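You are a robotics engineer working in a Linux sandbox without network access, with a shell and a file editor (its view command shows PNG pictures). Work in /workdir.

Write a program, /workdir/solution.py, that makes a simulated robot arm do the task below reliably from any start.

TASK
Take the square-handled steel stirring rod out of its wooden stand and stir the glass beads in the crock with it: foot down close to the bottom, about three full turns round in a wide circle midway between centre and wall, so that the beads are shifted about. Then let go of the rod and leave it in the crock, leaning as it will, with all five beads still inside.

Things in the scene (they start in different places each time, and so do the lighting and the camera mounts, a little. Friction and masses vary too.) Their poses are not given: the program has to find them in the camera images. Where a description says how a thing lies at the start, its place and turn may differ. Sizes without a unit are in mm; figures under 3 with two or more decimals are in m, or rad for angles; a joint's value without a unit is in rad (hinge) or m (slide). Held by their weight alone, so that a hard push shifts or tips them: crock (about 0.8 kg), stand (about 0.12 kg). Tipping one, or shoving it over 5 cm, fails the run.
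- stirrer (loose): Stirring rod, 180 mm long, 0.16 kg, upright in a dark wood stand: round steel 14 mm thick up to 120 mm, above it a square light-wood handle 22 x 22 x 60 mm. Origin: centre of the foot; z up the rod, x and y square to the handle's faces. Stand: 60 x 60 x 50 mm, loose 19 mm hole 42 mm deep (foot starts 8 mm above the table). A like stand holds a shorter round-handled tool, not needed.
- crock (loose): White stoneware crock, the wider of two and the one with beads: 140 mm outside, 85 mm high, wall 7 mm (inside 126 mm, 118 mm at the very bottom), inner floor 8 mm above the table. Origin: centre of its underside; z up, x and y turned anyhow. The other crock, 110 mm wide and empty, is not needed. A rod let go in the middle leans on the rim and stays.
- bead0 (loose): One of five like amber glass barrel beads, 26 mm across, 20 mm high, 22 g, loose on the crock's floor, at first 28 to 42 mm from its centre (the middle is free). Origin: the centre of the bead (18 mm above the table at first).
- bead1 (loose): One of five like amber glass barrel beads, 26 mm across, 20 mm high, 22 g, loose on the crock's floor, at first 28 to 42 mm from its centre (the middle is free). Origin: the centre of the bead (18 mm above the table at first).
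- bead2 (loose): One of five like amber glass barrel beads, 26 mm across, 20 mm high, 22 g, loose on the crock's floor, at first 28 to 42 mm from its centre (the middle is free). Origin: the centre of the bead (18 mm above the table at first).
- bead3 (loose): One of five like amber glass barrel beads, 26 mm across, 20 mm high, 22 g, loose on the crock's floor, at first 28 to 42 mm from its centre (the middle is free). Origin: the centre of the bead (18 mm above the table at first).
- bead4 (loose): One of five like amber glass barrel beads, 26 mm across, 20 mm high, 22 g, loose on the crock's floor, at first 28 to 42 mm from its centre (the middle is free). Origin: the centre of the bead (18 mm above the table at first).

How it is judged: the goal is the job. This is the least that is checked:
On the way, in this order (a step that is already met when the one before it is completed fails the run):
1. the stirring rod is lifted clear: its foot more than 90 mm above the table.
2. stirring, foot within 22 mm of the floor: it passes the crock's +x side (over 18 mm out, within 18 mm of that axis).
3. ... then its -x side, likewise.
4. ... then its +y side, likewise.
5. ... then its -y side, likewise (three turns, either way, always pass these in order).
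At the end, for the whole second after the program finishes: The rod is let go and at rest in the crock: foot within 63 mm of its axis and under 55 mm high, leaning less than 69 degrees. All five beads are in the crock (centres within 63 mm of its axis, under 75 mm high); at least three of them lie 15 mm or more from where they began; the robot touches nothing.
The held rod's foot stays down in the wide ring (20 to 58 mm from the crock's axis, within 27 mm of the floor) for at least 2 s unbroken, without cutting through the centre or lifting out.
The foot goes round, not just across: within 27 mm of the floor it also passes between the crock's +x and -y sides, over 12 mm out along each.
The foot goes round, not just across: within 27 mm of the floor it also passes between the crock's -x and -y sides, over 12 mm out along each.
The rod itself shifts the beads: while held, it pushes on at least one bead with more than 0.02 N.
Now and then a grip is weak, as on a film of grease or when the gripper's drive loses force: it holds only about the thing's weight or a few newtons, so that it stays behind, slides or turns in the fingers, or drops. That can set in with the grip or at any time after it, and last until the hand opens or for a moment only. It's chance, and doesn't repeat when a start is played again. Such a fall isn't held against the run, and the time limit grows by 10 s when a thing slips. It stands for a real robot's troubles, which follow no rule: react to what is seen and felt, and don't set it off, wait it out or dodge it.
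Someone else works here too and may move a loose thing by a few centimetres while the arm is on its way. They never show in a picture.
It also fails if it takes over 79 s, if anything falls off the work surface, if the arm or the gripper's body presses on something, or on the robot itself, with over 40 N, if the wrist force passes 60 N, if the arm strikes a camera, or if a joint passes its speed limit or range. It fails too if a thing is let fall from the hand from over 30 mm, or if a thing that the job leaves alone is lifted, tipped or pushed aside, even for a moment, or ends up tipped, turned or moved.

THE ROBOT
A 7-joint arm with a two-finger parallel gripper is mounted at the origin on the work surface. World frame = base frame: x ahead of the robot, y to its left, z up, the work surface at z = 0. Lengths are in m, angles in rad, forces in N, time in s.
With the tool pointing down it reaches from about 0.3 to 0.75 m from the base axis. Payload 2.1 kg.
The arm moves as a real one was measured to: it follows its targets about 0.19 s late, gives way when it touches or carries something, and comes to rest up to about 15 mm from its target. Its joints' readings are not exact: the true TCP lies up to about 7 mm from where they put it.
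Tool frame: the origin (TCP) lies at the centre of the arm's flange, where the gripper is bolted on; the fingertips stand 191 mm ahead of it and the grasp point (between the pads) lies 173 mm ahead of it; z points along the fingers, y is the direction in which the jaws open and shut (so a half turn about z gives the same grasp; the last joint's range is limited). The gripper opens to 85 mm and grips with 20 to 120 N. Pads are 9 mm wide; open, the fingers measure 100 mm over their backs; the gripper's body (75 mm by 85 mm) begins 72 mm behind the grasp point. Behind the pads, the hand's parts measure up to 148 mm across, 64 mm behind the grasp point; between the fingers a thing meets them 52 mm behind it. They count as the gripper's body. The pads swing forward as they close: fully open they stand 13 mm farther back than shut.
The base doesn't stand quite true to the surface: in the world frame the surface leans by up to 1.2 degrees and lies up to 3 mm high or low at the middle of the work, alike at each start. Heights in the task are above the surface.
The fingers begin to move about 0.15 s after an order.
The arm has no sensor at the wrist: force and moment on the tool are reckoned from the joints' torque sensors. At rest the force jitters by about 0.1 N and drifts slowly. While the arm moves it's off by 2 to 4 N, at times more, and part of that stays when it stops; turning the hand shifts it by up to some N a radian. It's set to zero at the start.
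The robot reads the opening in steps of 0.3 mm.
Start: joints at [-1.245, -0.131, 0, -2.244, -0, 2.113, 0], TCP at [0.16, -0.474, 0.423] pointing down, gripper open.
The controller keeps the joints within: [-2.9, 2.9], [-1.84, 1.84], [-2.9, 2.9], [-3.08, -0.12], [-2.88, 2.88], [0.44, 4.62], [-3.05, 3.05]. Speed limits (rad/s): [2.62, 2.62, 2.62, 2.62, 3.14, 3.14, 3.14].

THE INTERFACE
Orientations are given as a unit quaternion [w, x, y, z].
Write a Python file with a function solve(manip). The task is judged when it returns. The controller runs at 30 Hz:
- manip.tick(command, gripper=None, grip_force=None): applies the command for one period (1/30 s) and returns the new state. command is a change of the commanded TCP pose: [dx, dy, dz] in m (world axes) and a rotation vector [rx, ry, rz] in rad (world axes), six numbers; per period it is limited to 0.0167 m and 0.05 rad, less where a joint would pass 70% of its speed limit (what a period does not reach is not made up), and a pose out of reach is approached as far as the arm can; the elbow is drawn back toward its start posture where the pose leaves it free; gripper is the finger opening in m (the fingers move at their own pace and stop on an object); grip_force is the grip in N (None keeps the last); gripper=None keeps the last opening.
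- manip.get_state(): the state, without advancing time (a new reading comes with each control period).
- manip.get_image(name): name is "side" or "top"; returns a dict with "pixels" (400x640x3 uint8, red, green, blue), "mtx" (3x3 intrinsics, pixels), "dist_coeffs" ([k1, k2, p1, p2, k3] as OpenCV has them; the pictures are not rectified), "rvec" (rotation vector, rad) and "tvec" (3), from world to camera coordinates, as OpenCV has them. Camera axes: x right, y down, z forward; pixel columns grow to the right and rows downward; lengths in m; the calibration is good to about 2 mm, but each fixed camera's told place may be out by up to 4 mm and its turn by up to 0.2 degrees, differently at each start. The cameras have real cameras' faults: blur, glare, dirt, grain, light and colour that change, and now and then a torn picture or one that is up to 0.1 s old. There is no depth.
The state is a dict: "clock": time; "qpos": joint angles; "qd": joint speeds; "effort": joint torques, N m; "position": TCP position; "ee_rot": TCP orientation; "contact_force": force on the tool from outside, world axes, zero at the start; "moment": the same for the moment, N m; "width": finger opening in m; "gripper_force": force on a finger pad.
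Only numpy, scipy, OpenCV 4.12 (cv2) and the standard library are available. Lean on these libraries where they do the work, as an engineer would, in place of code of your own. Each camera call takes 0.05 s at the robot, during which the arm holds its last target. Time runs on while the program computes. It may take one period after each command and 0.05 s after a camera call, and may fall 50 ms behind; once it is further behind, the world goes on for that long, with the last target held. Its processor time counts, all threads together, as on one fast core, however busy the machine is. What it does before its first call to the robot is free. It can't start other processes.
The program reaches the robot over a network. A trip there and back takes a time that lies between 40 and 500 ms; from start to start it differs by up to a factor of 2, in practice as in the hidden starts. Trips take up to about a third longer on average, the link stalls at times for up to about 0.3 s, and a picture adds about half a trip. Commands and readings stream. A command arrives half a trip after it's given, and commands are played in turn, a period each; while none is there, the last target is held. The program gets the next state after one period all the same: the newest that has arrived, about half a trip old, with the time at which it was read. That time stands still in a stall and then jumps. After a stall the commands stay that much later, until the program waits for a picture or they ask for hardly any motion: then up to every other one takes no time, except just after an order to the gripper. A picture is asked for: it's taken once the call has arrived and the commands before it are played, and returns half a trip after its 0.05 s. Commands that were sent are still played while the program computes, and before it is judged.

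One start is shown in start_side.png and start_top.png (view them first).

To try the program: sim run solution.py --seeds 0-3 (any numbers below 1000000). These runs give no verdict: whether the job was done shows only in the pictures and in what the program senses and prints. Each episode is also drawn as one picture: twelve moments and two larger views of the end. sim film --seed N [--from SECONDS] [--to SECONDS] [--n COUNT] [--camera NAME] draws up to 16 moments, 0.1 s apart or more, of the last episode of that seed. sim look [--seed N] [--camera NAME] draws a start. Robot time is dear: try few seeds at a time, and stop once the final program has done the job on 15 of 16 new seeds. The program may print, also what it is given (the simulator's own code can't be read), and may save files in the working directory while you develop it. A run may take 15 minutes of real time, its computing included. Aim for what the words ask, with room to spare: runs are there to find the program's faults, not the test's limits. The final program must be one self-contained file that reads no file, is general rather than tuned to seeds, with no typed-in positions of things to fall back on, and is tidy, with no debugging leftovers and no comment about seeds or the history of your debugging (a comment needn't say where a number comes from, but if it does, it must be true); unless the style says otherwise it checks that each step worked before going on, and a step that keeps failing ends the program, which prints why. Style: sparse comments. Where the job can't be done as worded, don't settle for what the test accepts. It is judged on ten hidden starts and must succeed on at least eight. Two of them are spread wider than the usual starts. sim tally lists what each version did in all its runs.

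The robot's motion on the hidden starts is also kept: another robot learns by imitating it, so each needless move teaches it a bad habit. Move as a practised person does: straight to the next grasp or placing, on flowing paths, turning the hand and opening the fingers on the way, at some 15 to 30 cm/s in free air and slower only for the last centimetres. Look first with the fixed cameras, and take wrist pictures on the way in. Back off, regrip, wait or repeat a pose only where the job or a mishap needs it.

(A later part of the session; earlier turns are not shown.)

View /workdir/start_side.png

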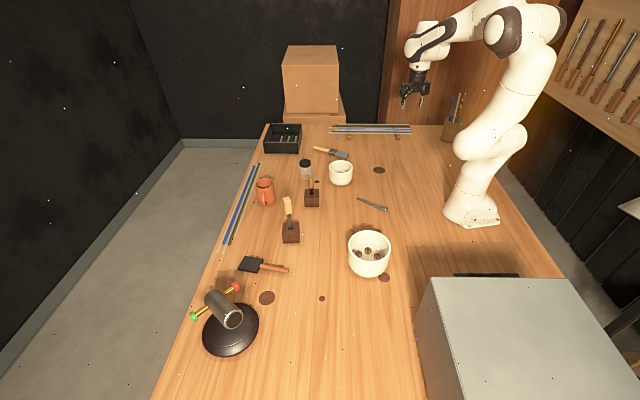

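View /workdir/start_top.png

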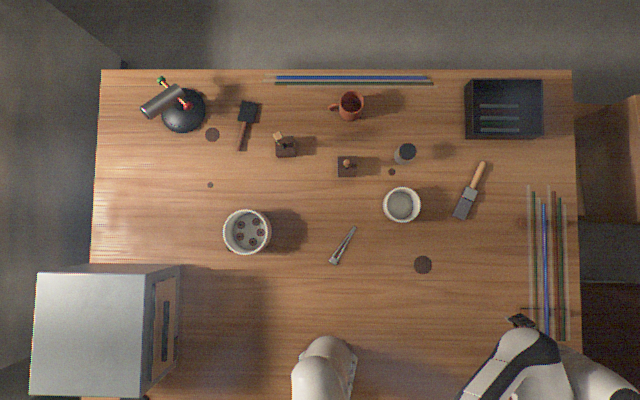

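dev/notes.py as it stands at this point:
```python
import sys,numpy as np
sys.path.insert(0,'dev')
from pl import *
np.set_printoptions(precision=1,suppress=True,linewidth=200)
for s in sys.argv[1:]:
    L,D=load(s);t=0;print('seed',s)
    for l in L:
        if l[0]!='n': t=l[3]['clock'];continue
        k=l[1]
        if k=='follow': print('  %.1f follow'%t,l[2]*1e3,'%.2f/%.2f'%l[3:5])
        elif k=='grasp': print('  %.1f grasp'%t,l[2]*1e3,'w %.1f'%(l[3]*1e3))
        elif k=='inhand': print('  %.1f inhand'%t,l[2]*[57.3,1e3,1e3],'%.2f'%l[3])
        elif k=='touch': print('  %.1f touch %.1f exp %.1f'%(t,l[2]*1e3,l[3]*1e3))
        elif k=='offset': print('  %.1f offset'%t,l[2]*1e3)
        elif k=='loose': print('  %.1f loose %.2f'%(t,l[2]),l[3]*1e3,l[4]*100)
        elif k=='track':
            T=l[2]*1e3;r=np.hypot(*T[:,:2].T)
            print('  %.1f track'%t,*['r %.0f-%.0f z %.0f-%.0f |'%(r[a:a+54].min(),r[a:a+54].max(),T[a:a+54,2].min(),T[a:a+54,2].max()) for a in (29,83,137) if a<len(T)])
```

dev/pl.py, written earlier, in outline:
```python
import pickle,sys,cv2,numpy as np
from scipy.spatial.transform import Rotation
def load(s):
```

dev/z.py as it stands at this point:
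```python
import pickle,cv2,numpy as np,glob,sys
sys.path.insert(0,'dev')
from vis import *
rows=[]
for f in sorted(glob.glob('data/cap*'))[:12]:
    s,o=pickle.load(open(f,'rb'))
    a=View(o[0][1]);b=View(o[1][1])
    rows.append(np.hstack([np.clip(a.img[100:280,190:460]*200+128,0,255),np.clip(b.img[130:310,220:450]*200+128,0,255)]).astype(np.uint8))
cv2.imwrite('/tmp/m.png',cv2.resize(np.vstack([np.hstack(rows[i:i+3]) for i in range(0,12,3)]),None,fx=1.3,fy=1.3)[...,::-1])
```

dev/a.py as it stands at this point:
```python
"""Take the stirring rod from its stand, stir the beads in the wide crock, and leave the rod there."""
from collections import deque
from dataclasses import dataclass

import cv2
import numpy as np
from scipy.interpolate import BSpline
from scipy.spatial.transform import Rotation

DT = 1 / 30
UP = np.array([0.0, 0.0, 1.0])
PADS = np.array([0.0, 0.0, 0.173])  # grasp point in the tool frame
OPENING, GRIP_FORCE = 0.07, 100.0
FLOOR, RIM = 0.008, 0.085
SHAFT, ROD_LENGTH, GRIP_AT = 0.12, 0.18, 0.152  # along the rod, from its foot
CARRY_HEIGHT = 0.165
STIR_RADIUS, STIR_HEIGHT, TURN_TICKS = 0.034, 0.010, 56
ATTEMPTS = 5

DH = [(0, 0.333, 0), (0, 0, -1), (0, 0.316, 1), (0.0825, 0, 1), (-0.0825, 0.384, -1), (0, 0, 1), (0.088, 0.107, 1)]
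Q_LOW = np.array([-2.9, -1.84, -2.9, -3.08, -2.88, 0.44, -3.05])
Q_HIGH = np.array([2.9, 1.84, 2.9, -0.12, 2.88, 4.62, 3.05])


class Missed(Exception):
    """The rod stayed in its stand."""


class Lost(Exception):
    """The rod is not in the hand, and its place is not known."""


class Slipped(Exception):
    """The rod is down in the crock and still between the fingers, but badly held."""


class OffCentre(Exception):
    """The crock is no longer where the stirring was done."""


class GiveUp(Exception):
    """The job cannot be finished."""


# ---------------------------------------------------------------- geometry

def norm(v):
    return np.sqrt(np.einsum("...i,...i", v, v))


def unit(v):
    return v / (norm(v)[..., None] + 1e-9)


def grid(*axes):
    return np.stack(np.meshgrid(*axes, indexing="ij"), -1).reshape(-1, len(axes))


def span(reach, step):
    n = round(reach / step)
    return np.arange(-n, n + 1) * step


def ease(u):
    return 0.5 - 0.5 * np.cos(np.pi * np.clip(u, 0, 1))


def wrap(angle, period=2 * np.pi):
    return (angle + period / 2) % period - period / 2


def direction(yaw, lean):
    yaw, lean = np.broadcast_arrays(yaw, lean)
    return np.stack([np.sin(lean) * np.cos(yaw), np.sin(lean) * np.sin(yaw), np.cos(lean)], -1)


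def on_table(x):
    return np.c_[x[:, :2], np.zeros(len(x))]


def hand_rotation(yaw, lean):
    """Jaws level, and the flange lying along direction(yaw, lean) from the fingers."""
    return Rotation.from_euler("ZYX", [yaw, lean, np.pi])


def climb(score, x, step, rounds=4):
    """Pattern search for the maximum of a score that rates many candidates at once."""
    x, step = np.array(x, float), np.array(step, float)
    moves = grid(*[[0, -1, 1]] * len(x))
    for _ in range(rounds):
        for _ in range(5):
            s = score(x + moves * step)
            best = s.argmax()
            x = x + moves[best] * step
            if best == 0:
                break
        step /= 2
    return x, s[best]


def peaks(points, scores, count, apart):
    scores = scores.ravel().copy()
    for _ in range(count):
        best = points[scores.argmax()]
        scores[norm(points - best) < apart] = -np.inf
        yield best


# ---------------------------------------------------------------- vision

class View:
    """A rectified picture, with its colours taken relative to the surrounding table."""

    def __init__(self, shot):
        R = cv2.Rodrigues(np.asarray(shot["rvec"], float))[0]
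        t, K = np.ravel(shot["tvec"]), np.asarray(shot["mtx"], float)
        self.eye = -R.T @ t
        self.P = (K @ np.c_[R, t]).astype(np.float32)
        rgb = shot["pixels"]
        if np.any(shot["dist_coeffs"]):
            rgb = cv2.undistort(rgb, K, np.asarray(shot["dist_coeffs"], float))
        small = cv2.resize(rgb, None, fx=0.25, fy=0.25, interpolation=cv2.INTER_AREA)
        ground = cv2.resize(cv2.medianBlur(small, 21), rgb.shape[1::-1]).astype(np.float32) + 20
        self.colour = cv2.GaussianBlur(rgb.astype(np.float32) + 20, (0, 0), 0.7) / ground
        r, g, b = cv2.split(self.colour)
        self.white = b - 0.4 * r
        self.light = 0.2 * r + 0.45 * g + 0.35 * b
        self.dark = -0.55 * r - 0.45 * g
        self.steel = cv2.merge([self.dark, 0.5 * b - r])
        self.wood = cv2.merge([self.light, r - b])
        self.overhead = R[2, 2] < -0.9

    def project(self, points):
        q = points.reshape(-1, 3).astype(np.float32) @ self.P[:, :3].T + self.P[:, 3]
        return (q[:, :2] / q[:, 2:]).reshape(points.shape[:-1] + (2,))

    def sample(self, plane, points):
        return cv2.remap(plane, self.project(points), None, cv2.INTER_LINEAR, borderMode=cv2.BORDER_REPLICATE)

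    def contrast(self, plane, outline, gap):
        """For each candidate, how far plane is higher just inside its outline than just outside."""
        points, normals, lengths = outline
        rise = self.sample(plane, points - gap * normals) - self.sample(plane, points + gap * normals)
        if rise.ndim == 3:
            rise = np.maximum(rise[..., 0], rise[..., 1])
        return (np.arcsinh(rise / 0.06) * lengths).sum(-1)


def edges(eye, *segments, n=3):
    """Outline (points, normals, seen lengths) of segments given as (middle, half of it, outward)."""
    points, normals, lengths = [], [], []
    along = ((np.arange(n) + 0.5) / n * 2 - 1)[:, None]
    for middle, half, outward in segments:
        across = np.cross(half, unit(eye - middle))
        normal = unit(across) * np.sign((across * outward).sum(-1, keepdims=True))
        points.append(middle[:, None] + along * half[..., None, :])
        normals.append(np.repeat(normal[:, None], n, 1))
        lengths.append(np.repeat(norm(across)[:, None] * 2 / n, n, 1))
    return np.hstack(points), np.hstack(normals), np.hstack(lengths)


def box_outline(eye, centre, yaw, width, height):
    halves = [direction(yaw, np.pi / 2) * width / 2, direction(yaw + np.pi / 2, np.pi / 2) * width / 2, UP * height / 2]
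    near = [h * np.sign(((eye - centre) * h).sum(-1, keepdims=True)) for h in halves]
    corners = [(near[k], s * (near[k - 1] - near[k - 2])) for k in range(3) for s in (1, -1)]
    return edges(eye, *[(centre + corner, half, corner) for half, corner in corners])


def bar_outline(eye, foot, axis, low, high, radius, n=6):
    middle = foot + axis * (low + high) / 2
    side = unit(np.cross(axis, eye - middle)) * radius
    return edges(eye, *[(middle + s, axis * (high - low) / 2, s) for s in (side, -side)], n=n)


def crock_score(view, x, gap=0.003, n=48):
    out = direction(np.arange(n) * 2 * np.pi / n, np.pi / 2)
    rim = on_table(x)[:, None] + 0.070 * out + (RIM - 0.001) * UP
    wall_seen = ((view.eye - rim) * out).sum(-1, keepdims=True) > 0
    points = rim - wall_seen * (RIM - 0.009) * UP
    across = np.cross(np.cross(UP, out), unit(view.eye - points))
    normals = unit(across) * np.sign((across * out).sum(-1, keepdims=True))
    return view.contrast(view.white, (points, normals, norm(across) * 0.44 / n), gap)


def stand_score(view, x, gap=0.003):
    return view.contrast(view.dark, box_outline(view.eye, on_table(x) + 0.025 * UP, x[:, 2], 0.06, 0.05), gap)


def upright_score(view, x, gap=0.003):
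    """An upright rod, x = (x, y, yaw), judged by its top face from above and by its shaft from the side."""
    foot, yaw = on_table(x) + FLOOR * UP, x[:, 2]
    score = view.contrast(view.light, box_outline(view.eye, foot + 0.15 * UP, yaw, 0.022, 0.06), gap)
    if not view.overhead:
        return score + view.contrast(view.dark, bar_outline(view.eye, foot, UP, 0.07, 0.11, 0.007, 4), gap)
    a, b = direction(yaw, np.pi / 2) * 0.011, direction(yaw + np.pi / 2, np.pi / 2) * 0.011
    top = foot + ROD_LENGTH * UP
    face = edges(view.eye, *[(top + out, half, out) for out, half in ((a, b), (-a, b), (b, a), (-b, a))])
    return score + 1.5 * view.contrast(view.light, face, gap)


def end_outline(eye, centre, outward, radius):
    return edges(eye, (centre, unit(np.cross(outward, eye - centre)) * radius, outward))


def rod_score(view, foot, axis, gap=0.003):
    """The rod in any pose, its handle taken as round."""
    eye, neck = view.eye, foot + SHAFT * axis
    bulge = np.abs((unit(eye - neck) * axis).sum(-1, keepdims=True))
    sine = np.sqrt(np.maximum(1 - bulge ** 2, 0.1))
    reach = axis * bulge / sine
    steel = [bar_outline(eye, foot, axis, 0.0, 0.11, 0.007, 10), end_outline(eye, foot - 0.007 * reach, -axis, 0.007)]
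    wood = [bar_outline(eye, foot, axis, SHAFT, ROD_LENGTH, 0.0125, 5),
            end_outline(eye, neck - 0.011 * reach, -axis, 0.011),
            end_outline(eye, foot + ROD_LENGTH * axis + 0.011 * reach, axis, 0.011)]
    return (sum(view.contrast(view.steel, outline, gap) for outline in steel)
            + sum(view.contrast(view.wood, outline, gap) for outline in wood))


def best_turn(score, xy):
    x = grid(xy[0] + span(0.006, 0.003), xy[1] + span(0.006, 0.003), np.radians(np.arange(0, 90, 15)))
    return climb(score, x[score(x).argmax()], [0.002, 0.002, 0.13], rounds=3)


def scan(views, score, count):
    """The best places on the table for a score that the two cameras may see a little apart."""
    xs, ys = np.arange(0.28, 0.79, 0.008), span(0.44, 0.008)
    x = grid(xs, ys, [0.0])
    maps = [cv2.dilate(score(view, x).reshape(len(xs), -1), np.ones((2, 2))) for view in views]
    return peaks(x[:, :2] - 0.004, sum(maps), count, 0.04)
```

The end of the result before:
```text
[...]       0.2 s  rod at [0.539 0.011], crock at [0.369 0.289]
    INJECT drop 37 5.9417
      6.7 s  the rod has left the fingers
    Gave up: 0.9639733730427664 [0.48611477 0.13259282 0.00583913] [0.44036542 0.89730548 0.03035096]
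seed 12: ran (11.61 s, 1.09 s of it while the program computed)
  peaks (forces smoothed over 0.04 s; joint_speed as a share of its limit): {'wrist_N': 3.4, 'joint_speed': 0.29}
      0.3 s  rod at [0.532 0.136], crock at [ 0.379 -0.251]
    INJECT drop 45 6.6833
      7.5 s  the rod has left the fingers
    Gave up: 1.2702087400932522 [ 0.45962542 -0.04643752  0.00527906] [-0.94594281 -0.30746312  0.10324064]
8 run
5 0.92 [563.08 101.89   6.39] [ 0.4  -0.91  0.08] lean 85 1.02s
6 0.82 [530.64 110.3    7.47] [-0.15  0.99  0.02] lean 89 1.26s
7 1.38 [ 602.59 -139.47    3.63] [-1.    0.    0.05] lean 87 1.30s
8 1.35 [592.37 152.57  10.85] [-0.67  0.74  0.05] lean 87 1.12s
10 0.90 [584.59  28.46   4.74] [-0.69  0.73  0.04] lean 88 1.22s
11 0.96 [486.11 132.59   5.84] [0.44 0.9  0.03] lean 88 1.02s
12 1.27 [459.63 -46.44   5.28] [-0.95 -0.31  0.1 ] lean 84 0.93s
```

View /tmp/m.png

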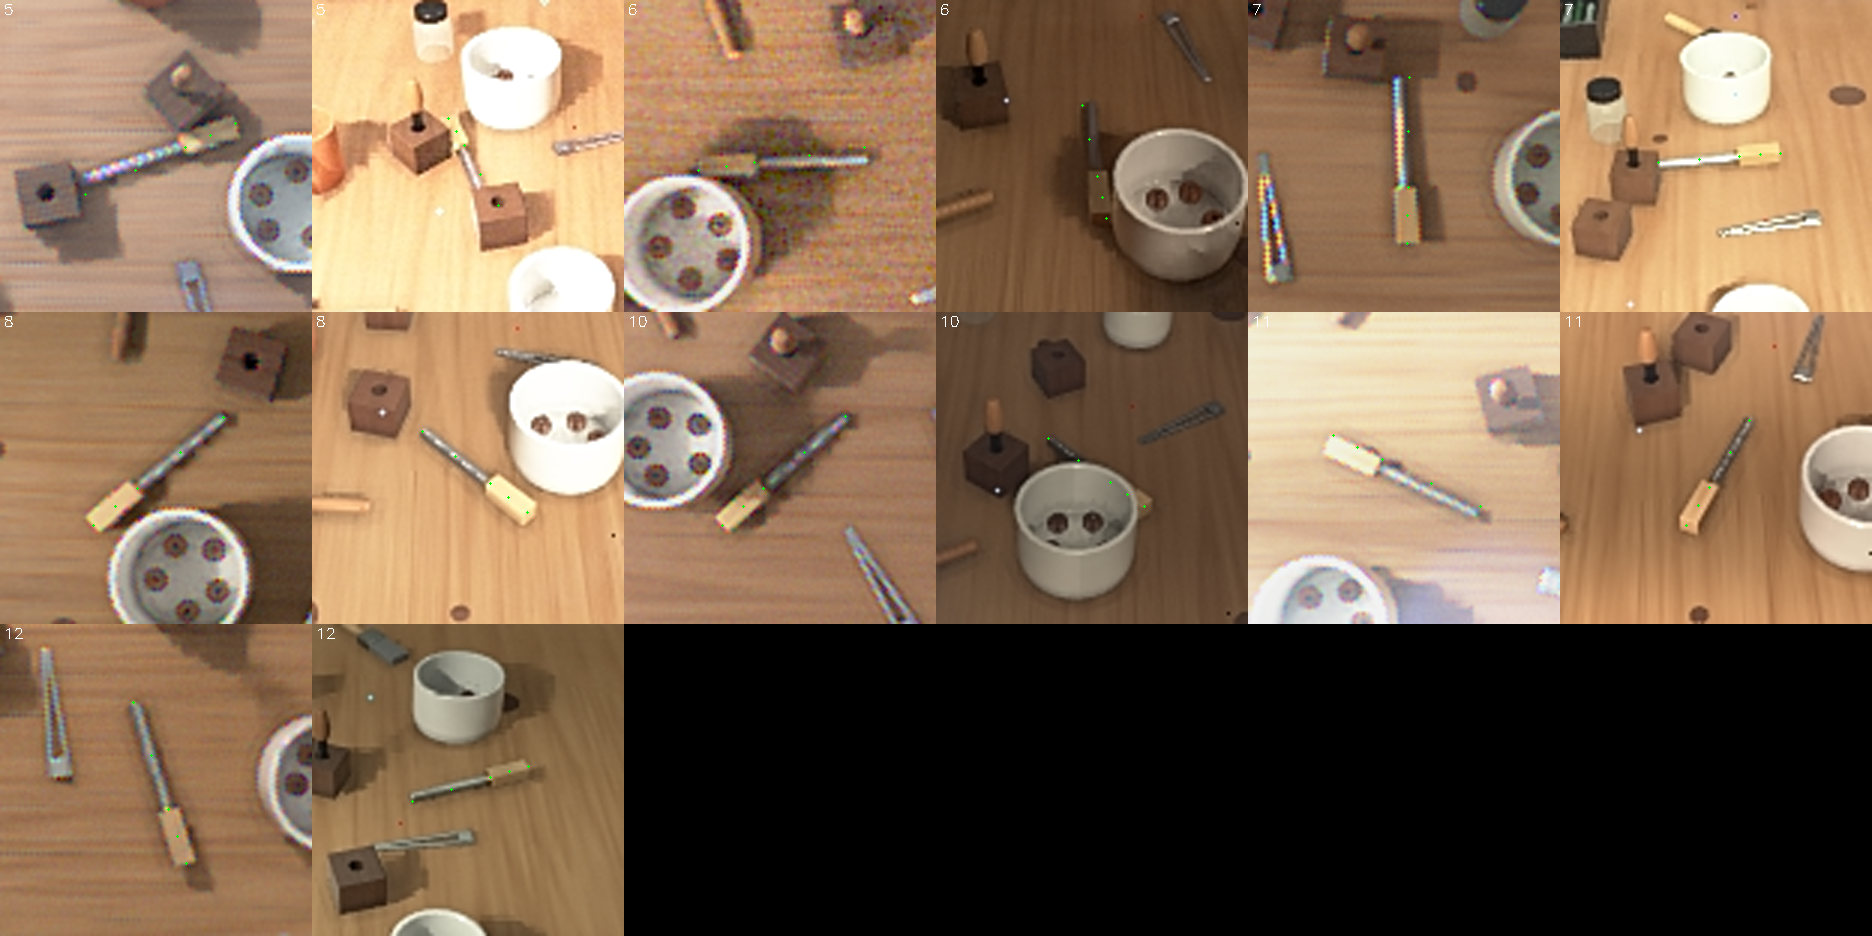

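```bash
cd /workdir; python3 dev/notes.py 9; cat > dev/zo.py <<'E'
import sys,cv2,numpy as np
sys.path.insert(0,'dev')
from pl import *
rows=[]
for s in sys.argv[1:]:
    L,D=load(s);ims=[]
    for l in [l for l in L if l[0]=='i' and l[1]=='side'][1:9]:
        st=l[3];R=Rotation.from_quat(st['ee_rot'][[1,2,3,0]]);sh=l[2]
        P=st['position']+R.apply([[0,0,.173],[0,0,.33]])
        uv=cv2.projectPoints(P,sh['rvec'],sh['tvec'],sh['mtx'],None)[0][:,0];u=np.maximum(uv[0].astype(int)-[24,20],0)
        im=cv2.resize(sh['pixels'][u[1]:u[1]+90,u[0]:u[0]+48],None,fx=5,fy=5,interpolation=cv2.INTER_CUBIC)
        for p in uv: cv2.circle(im,tuple(((p-u+.5)*5).astype(int).tolist()),2,(0,255,0),-1)
        cv2.putText(im,'%s %.1f'%(s,st['clock']),(3,14),0,.5,(255,255,255));ims.append(im)
    rows+=ims
while len(rows)%8: rows.append(rows[0]*0)
cv2.imwrite('/tmp/m.png',np.vstack([np.hstack(rows[i:i+8]) for i in range(0,len(rows),8)])[...,::-1])
E
python3 dev/zo.py 9 2 4
```

View /tmp/m.png

```text
seed 9
  3.5 follow [0.  0.5] 0.43/0.45
  5.0 grasp [-0.  -1.7 -1.4] w 20.0
  7.5 follow [5.5 2. ] 0.38/0.45
  7.6 follow [6.5 0.5] 0.37/0.45
  10.0 follow [-15.5   2.5] 0.34/0.45
  10.1 follow [-15.5   2.5] 0.35/0.45
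  11.6 grasp [ 3.4 -1.  -0.4] w 27.2
  13.5 follow [0. 0.] 0.93/0.95
  13.5 inhand [-4.7 -4.  -1.5] 0.40
  13.5 offset [-3.3  0.1]
  15.1 touch 12.0 exp 8.0
  21.8 track r 27-38 z 3-12 | r 28-38 z 6-12 | r 31-38 z 8-11 |
  22.4 touch 11.8 exp 12.0
  22.7 follow [-1.  -5.5] 0.83/0.95
  22.9 follow [-1.  -5.5] 0.84/0.95
  22.9 inhand [0. 1. 3.] 0.36
```

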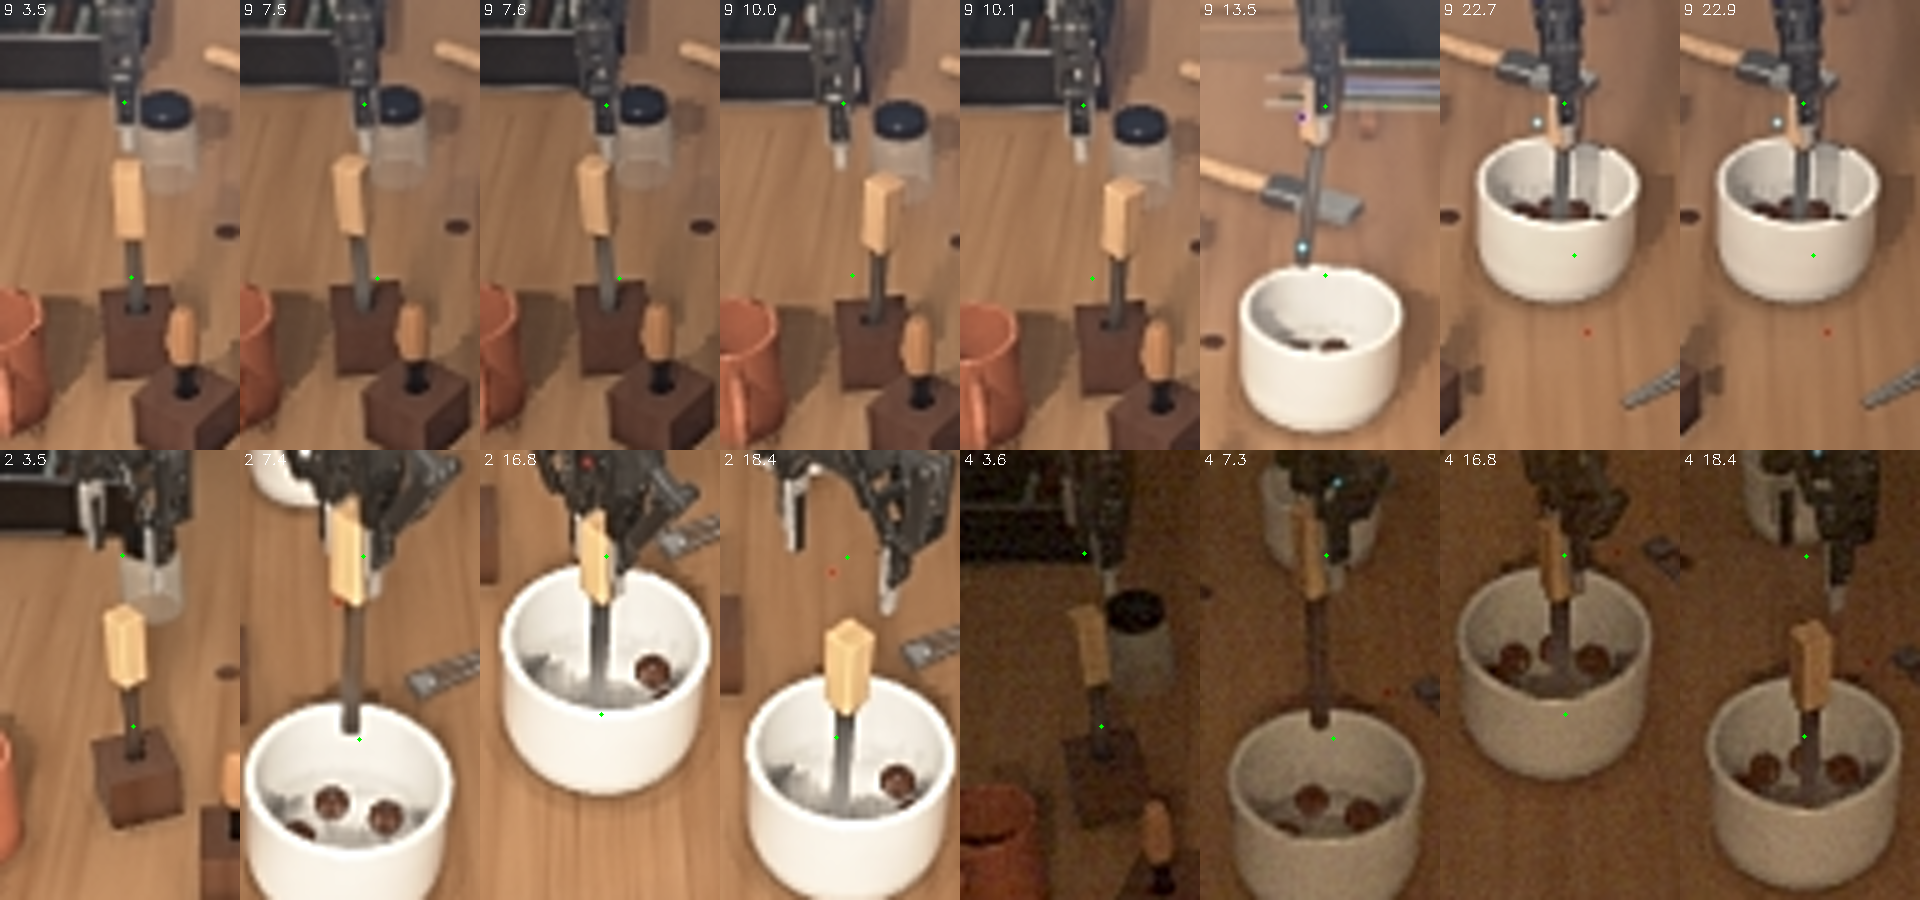

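```bash
cd /workdir; cat > dev/g1.py <<'E'
import sys,cv2,numpy as np
sys.path.insert(0,'dev')
from pl import *
exec(open('dev/a.py').read())
BOX=[((0,.038,.170),(.009,.006,.024)),((0,.044,.147),(.014,.014,.024)),((0,.054,.113),(.034,.018,.05))]
ims=[]
for s in range(2,13):
    L,D=load(s)
    l=[l for l in L if l[0]=='i' and l[1]=='side'][1]
    st=l[3];R=Rotation.from_quat(st['ee_rot'][[1,2,3,0]]);v=View(l[2]);p=st['position']
    u=v.project(p+R.apply([0,0,.173])).astype(int)-[20,58]
    im=cv2.resize(l[2]['pixels'][u[1]:u[1]+80,u[0]:u[0]+40],None,fx=8,fy=8,interpolation=cv2.INTER_CUBIC)
    im=(255*np.clip(im/np.percentile(im,97),0,1)**.8).astype(np.uint8)
    def dot(P,c):
        for q in v.project(p+R.apply(P)): cv2.circle(im,tuple(((q-u+.5)*8).astype(int).tolist()),1,c,-1)
    for c,h in BOX:
        for sg in(1,-1): dot(np.array(c)*[1,sg,1]+grid([-.5,.5],[-.5,.5],[-.5,.5])*h,(0,255,0) if sg>0 else (255,0,255))
    a=np.linspace(0,6.28,24)
    for z,r in((0.0,.0375),(.055,.0375)): dot(np.c_[r*np.cos(a),r*np.sin(a),a*0+z],(255,0,0))
    from dev_k import kinematics
    print(s,(kinematics(st['qpos'])[2]@st['qd'])[:3].round(3))
    cv2.putText(im,'%s'%s,(3,14),0,.5,(255,255,255));ims.append(im)
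ims.append(ims[0]*0)
cv2.imwrite('/tmp/m.png',np.vstack([np.hstack(ims[:6]),np.hstack(ims[6:])])[...,::-1])
E
cp dev/kin.py dev/dev_k.py; python3 dev/g1.py
```

View /tmp/m.png

```text
2 [ 0.055  0.003 -0.065]
3 [ 0.058  0.011 -0.067]
4 [ 0.054 -0.007 -0.063]
5 [ 0.048  0.014 -0.058]
6 [ 0.05  -0.006 -0.065]
7 [ 0.05  0.   -0.06]
8 [ 0.05   0.005 -0.06 ]
9 [ 0.05  -0.002 -0.061]
10 [ 0.046  0.007 -0.059]
11 [ 0.039  0.002 -0.052]
12 [ 0.044  0.011 -0.054]
```

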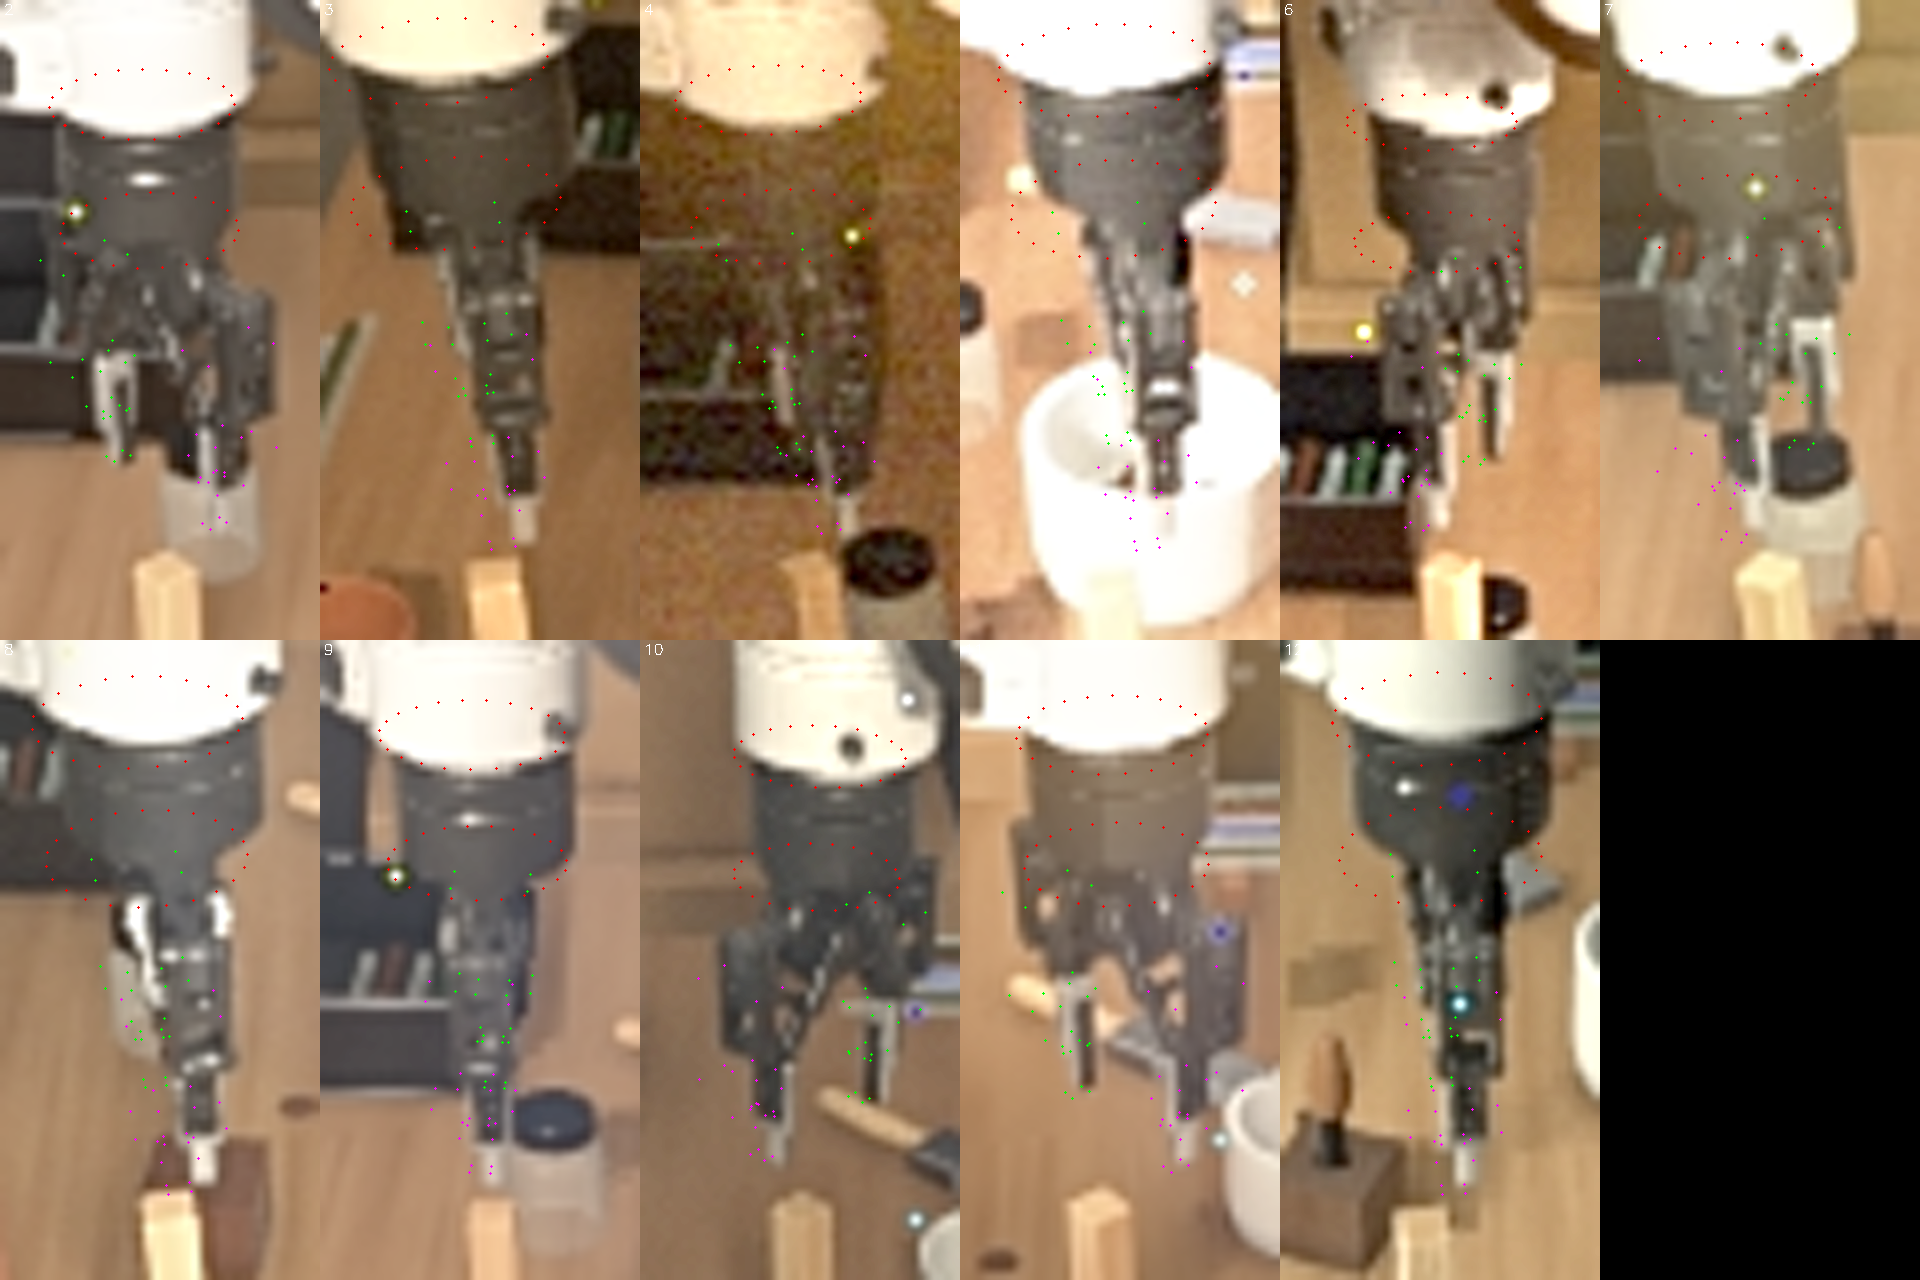

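```bash
cd /workdir; python3 - <<'E'
s=open('dev/a.py').read()
s=s.replace("self.steel = cv2.merge([self.dark, 0.5 * b - r])","self.steel = cv2.merge([0.4 * self.dark, 0.8 * cv2.log(b / r)])")
s=s.replace("self.wood = cv2.merge([self.light, r - b])","self.wood = cv2.merge([self.light, 0.5 * cv2.log(r / b)])")
a=s.index('def box_outline');b=s.index('def bar_outline')
s=s[:a]+'''def box_outline(eye, centre, halves, lengthwise=False):
    near = [h * np.sign(((eye - centre) * h).sum(-1, keepdims=True)) for h in halves]
    corners = [(halves[k], s * (near[k - 1] - near[k - 2])) for k in ([2] if lengthwise else range(3)) for s in (1, -1)]
    return edges(eye, *[(centre + corner, half, corner) for half, corner in corners], n=5 if lengthwise else 3)


def square_halves(yaw, width, height):
    return direction(yaw, np.pi / 2) * width / 2, direction(yaw + np.pi / 2, np.pi / 2) * width / 2, UP * height / 2


'''+s[b:]
s=s.replace("x[:, 2], 0.06, 0.05), gap)","square_halves(x[:, 2], 0.06, 0.05)), gap)")
s=s.replace("foot + 0.15 * UP, yaw, 0.022, 0.06), gap)","foot + 0.15 * UP, square_halves(yaw, 0.022, 0.06)), gap)")
s=s.replace("a, b = direction(yaw, np.pi / 2) * 0.011, direction(yaw + np.pi / 2, np.pi / 2) * 0.011","a, b, _ = square_halves(yaw, 0.022, 0.06)")
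open('dev/a.py','w').write(s)
E
cat > dev/g2.py <<'E'
import sys,cv2,numpy as np
sys.path.insert(0,'dev')
from pl import *
exec(open('dev/a.py').read())
np.set_printoptions(precision=1,suppress=True,linewidth=200)
P=np.array([.0375,.044,0.0, .0385,.009,.007, .044,.014,.016, .054,.028,.02])
def outl(v,fl,R,P):
    x,y,z=R.as_matrix().T
    y=y*np.sign(y@(v.eye-fl[0]))
    o=[(v.steel,bar_outline(v.eye,fl,z,.01,.05,P[0]),1)]
    for k,(z0,z1) in zip((3,6,9),((.163,.181),(.135,.163),(.09,.135))):
        o.append((v.steel,box_outline(v.eye,fl+y*P[k]+z*(z0+z1)/2,(x*P[k+1]/2,y*P[k+2]/2,z*(z1-z0)/2),True),1))
    t=unit(np.cross(z,np.cross(v.eye-fl[0],z)));s=np.cross(z,t)
    segs=[(fl+z*P[2]+P[1]*(np.cos(a)*t+np.sin(a)*s),.008*(np.cos(a)*s-np.sin(a)*t),np.sin(a)*s+.7*z*np.cos(a)) for a in np.linspace(-1.2,1.2,7)]
    o.append((v.light,edges(v.eye,*segs,n=1),.5))
    return o
def sc(v,fl,R,P): return sum(w*v.contrast(pl,o,.0025) for pl,o,w in outl(v,fl,R,P))
S=[]
for s in map(int,sys.argv[1:]):
    L,D=load(s)
    l=[l for l in L if l[0]=='i' and l[1]=='side'][1]
    st=l[3];S.append((s,View(l[2]),st['position'],Rotation.from_quat(st['ee_rot'][[1,2,3,0]]),l[2]['pixels']))
G=grid(span(.015,.001),[0],span(.015,.001))
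for it in range(3):
    sh=[];fits=[]
    for s,v,p,R,_ in S:
        q=sc(v,p+G,R,P);sh.append(G[q.argmax()]);fits.append((q.max(),q[abs(G[:,0]-sh[-1][0])>.005].max()))
    if it==2:break
    for k in range(len(P)):
        c=P[k]+span(.004,.001);P[k]=c[np.argmax([sum(sc(v,(p+d)[None],R,np.where(np.arange(len(P))==k,x,P))[0] for (s,v,p,R,_),d in zip(S,sh)) for x in c])]
    print(P*1e3)
ims=[]
for (s,v,p,R,px),d,f in zip(S,sh,fits):
    print(s,d*1e3,'%.2f %.2f'%f)
    u=v.project(p+R.apply([0,0,.173])).astype(int)-[20,58]
    im=cv2.resize(px[u[1]:u[1]+80,u[0]:u[0]+40],None,fx=8,fy=8,interpolation=cv2.INTER_CUBIC)
    im=(255*np.clip(im/np.percentile(im,97),0,1)**.8).astype(np.uint8)
    for _,o,_ in outl(v,(p+d)[None],R,P):
        for q in v.project(o[0][0]): cv2.circle(im,tuple(((q-u+.5)*8).astype(int).tolist()),2,(0,255,0),-1)
    ims.append(im)
while len(ims)%6:ims.append(ims[0]*0)
cv2.imwrite('/tmp/m.png',np.vstack([np.hstack(ims[i:i+6]) for i in range(0,len(ims),6)])[...,::-1])
E
python3 dev/g2.py 2 3 4 5 6 7 8 9 10 11 12
```

View /tmp/m.png

```text
[37.5 44.   0.  39.5 13.  10.  42.  14.  17.  50.  28.  21. ]
[37.5 43.   1.  39.5 14.   9.  42.  14.  18.  48.  28.  22. ]
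2 [-1.  0.  7.] 0.37 0.32
3 [-8.  0. 13.] 0.42 0.35
4 [-5.  0.  8.] 0.40 0.30
5 [-6.  0. 15.] 0.42 0.28
6 [-11.   0.  12.] 0.38 0.31
7 [-11.   0.  15.] 0.40 0.30
8 [-9.  0. 13.] 0.41 0.36
9 [-5.  0.  4.] 0.35 0.25
10 [-8.  0.  8.] 0.41 0.32
11 [-2.  0. 13.] 0.37 0.28
12 [-3.  0. 15.] 0.45 0.33
```

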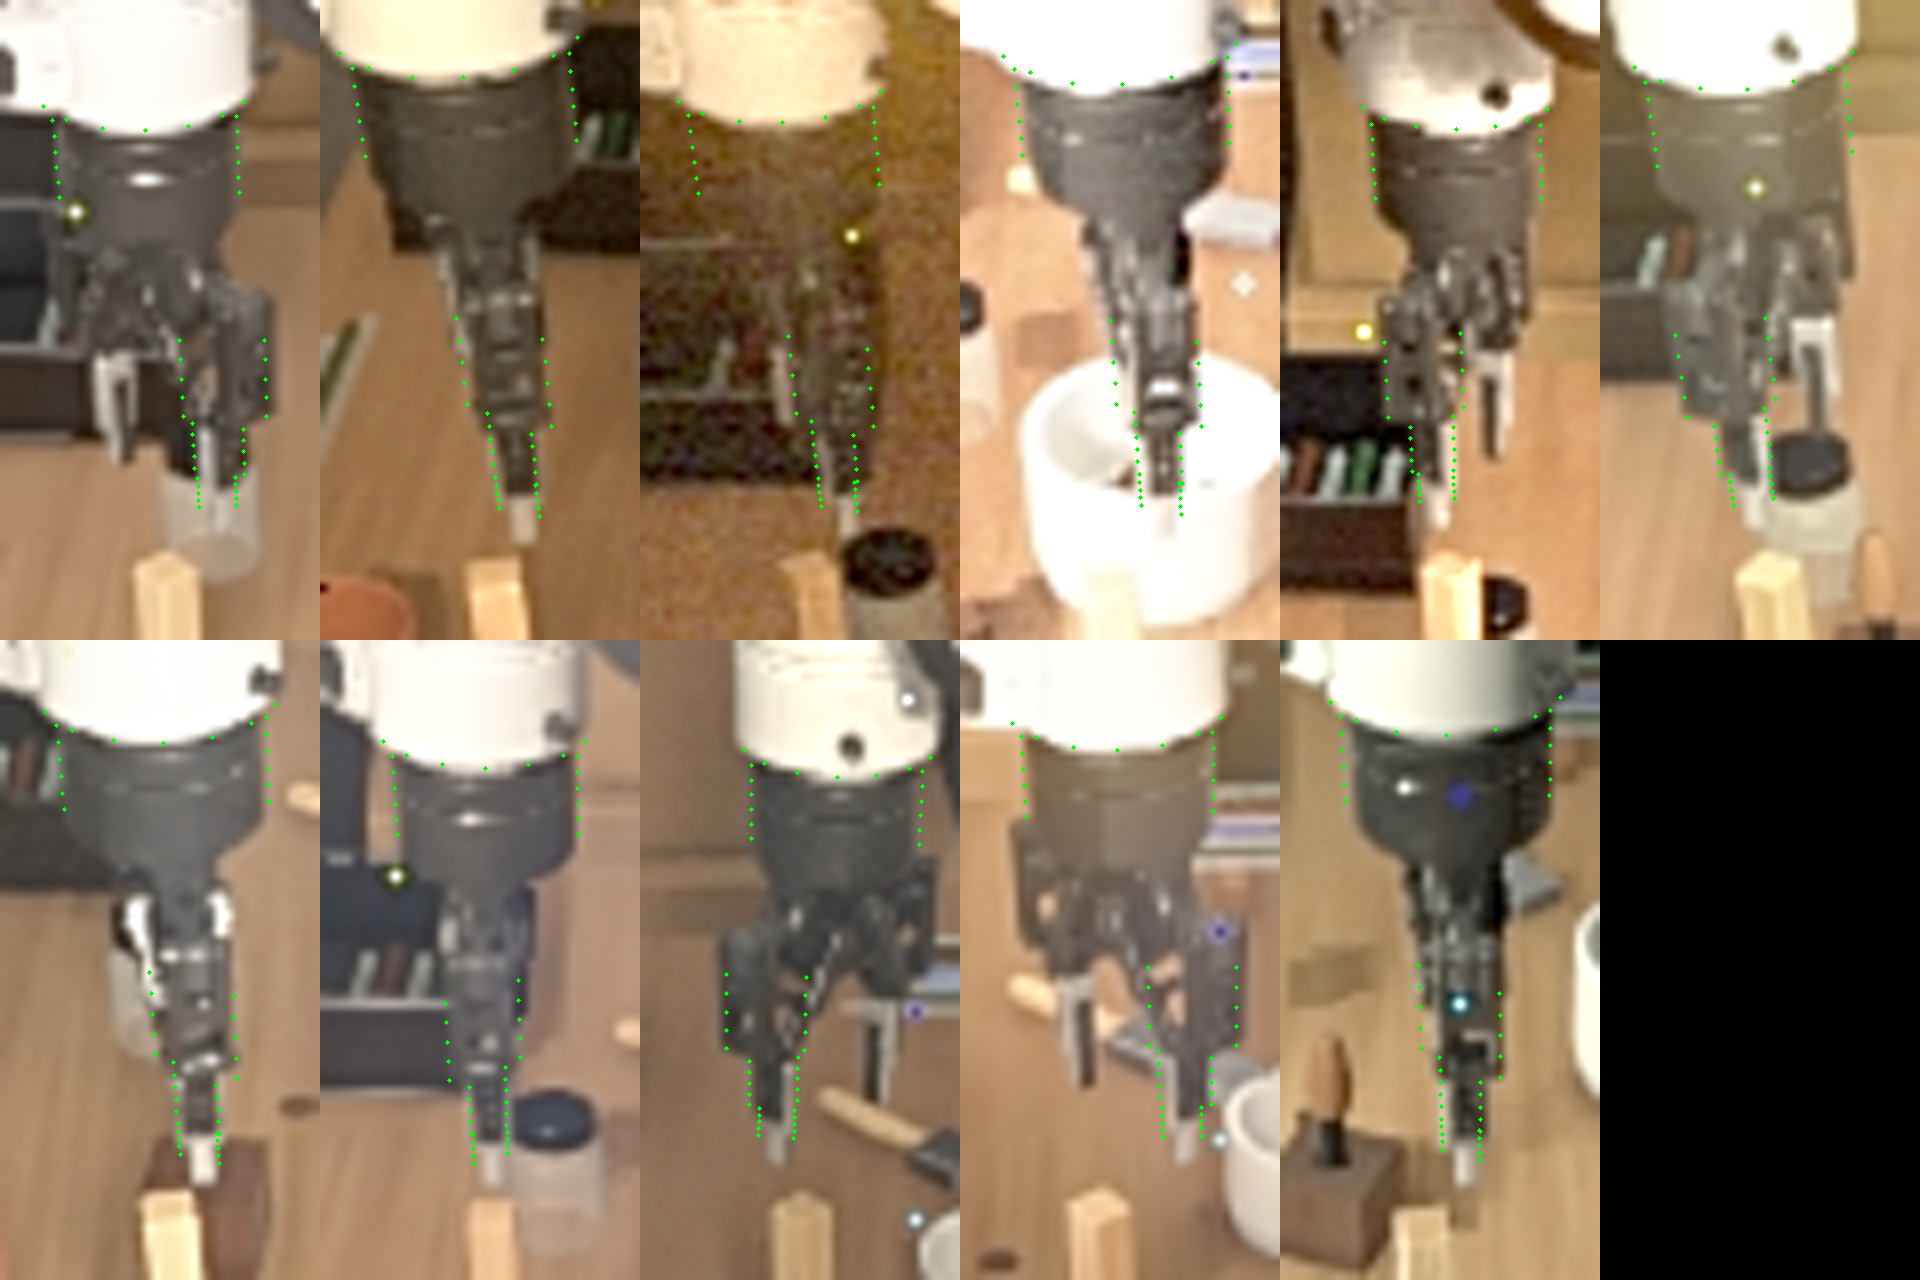

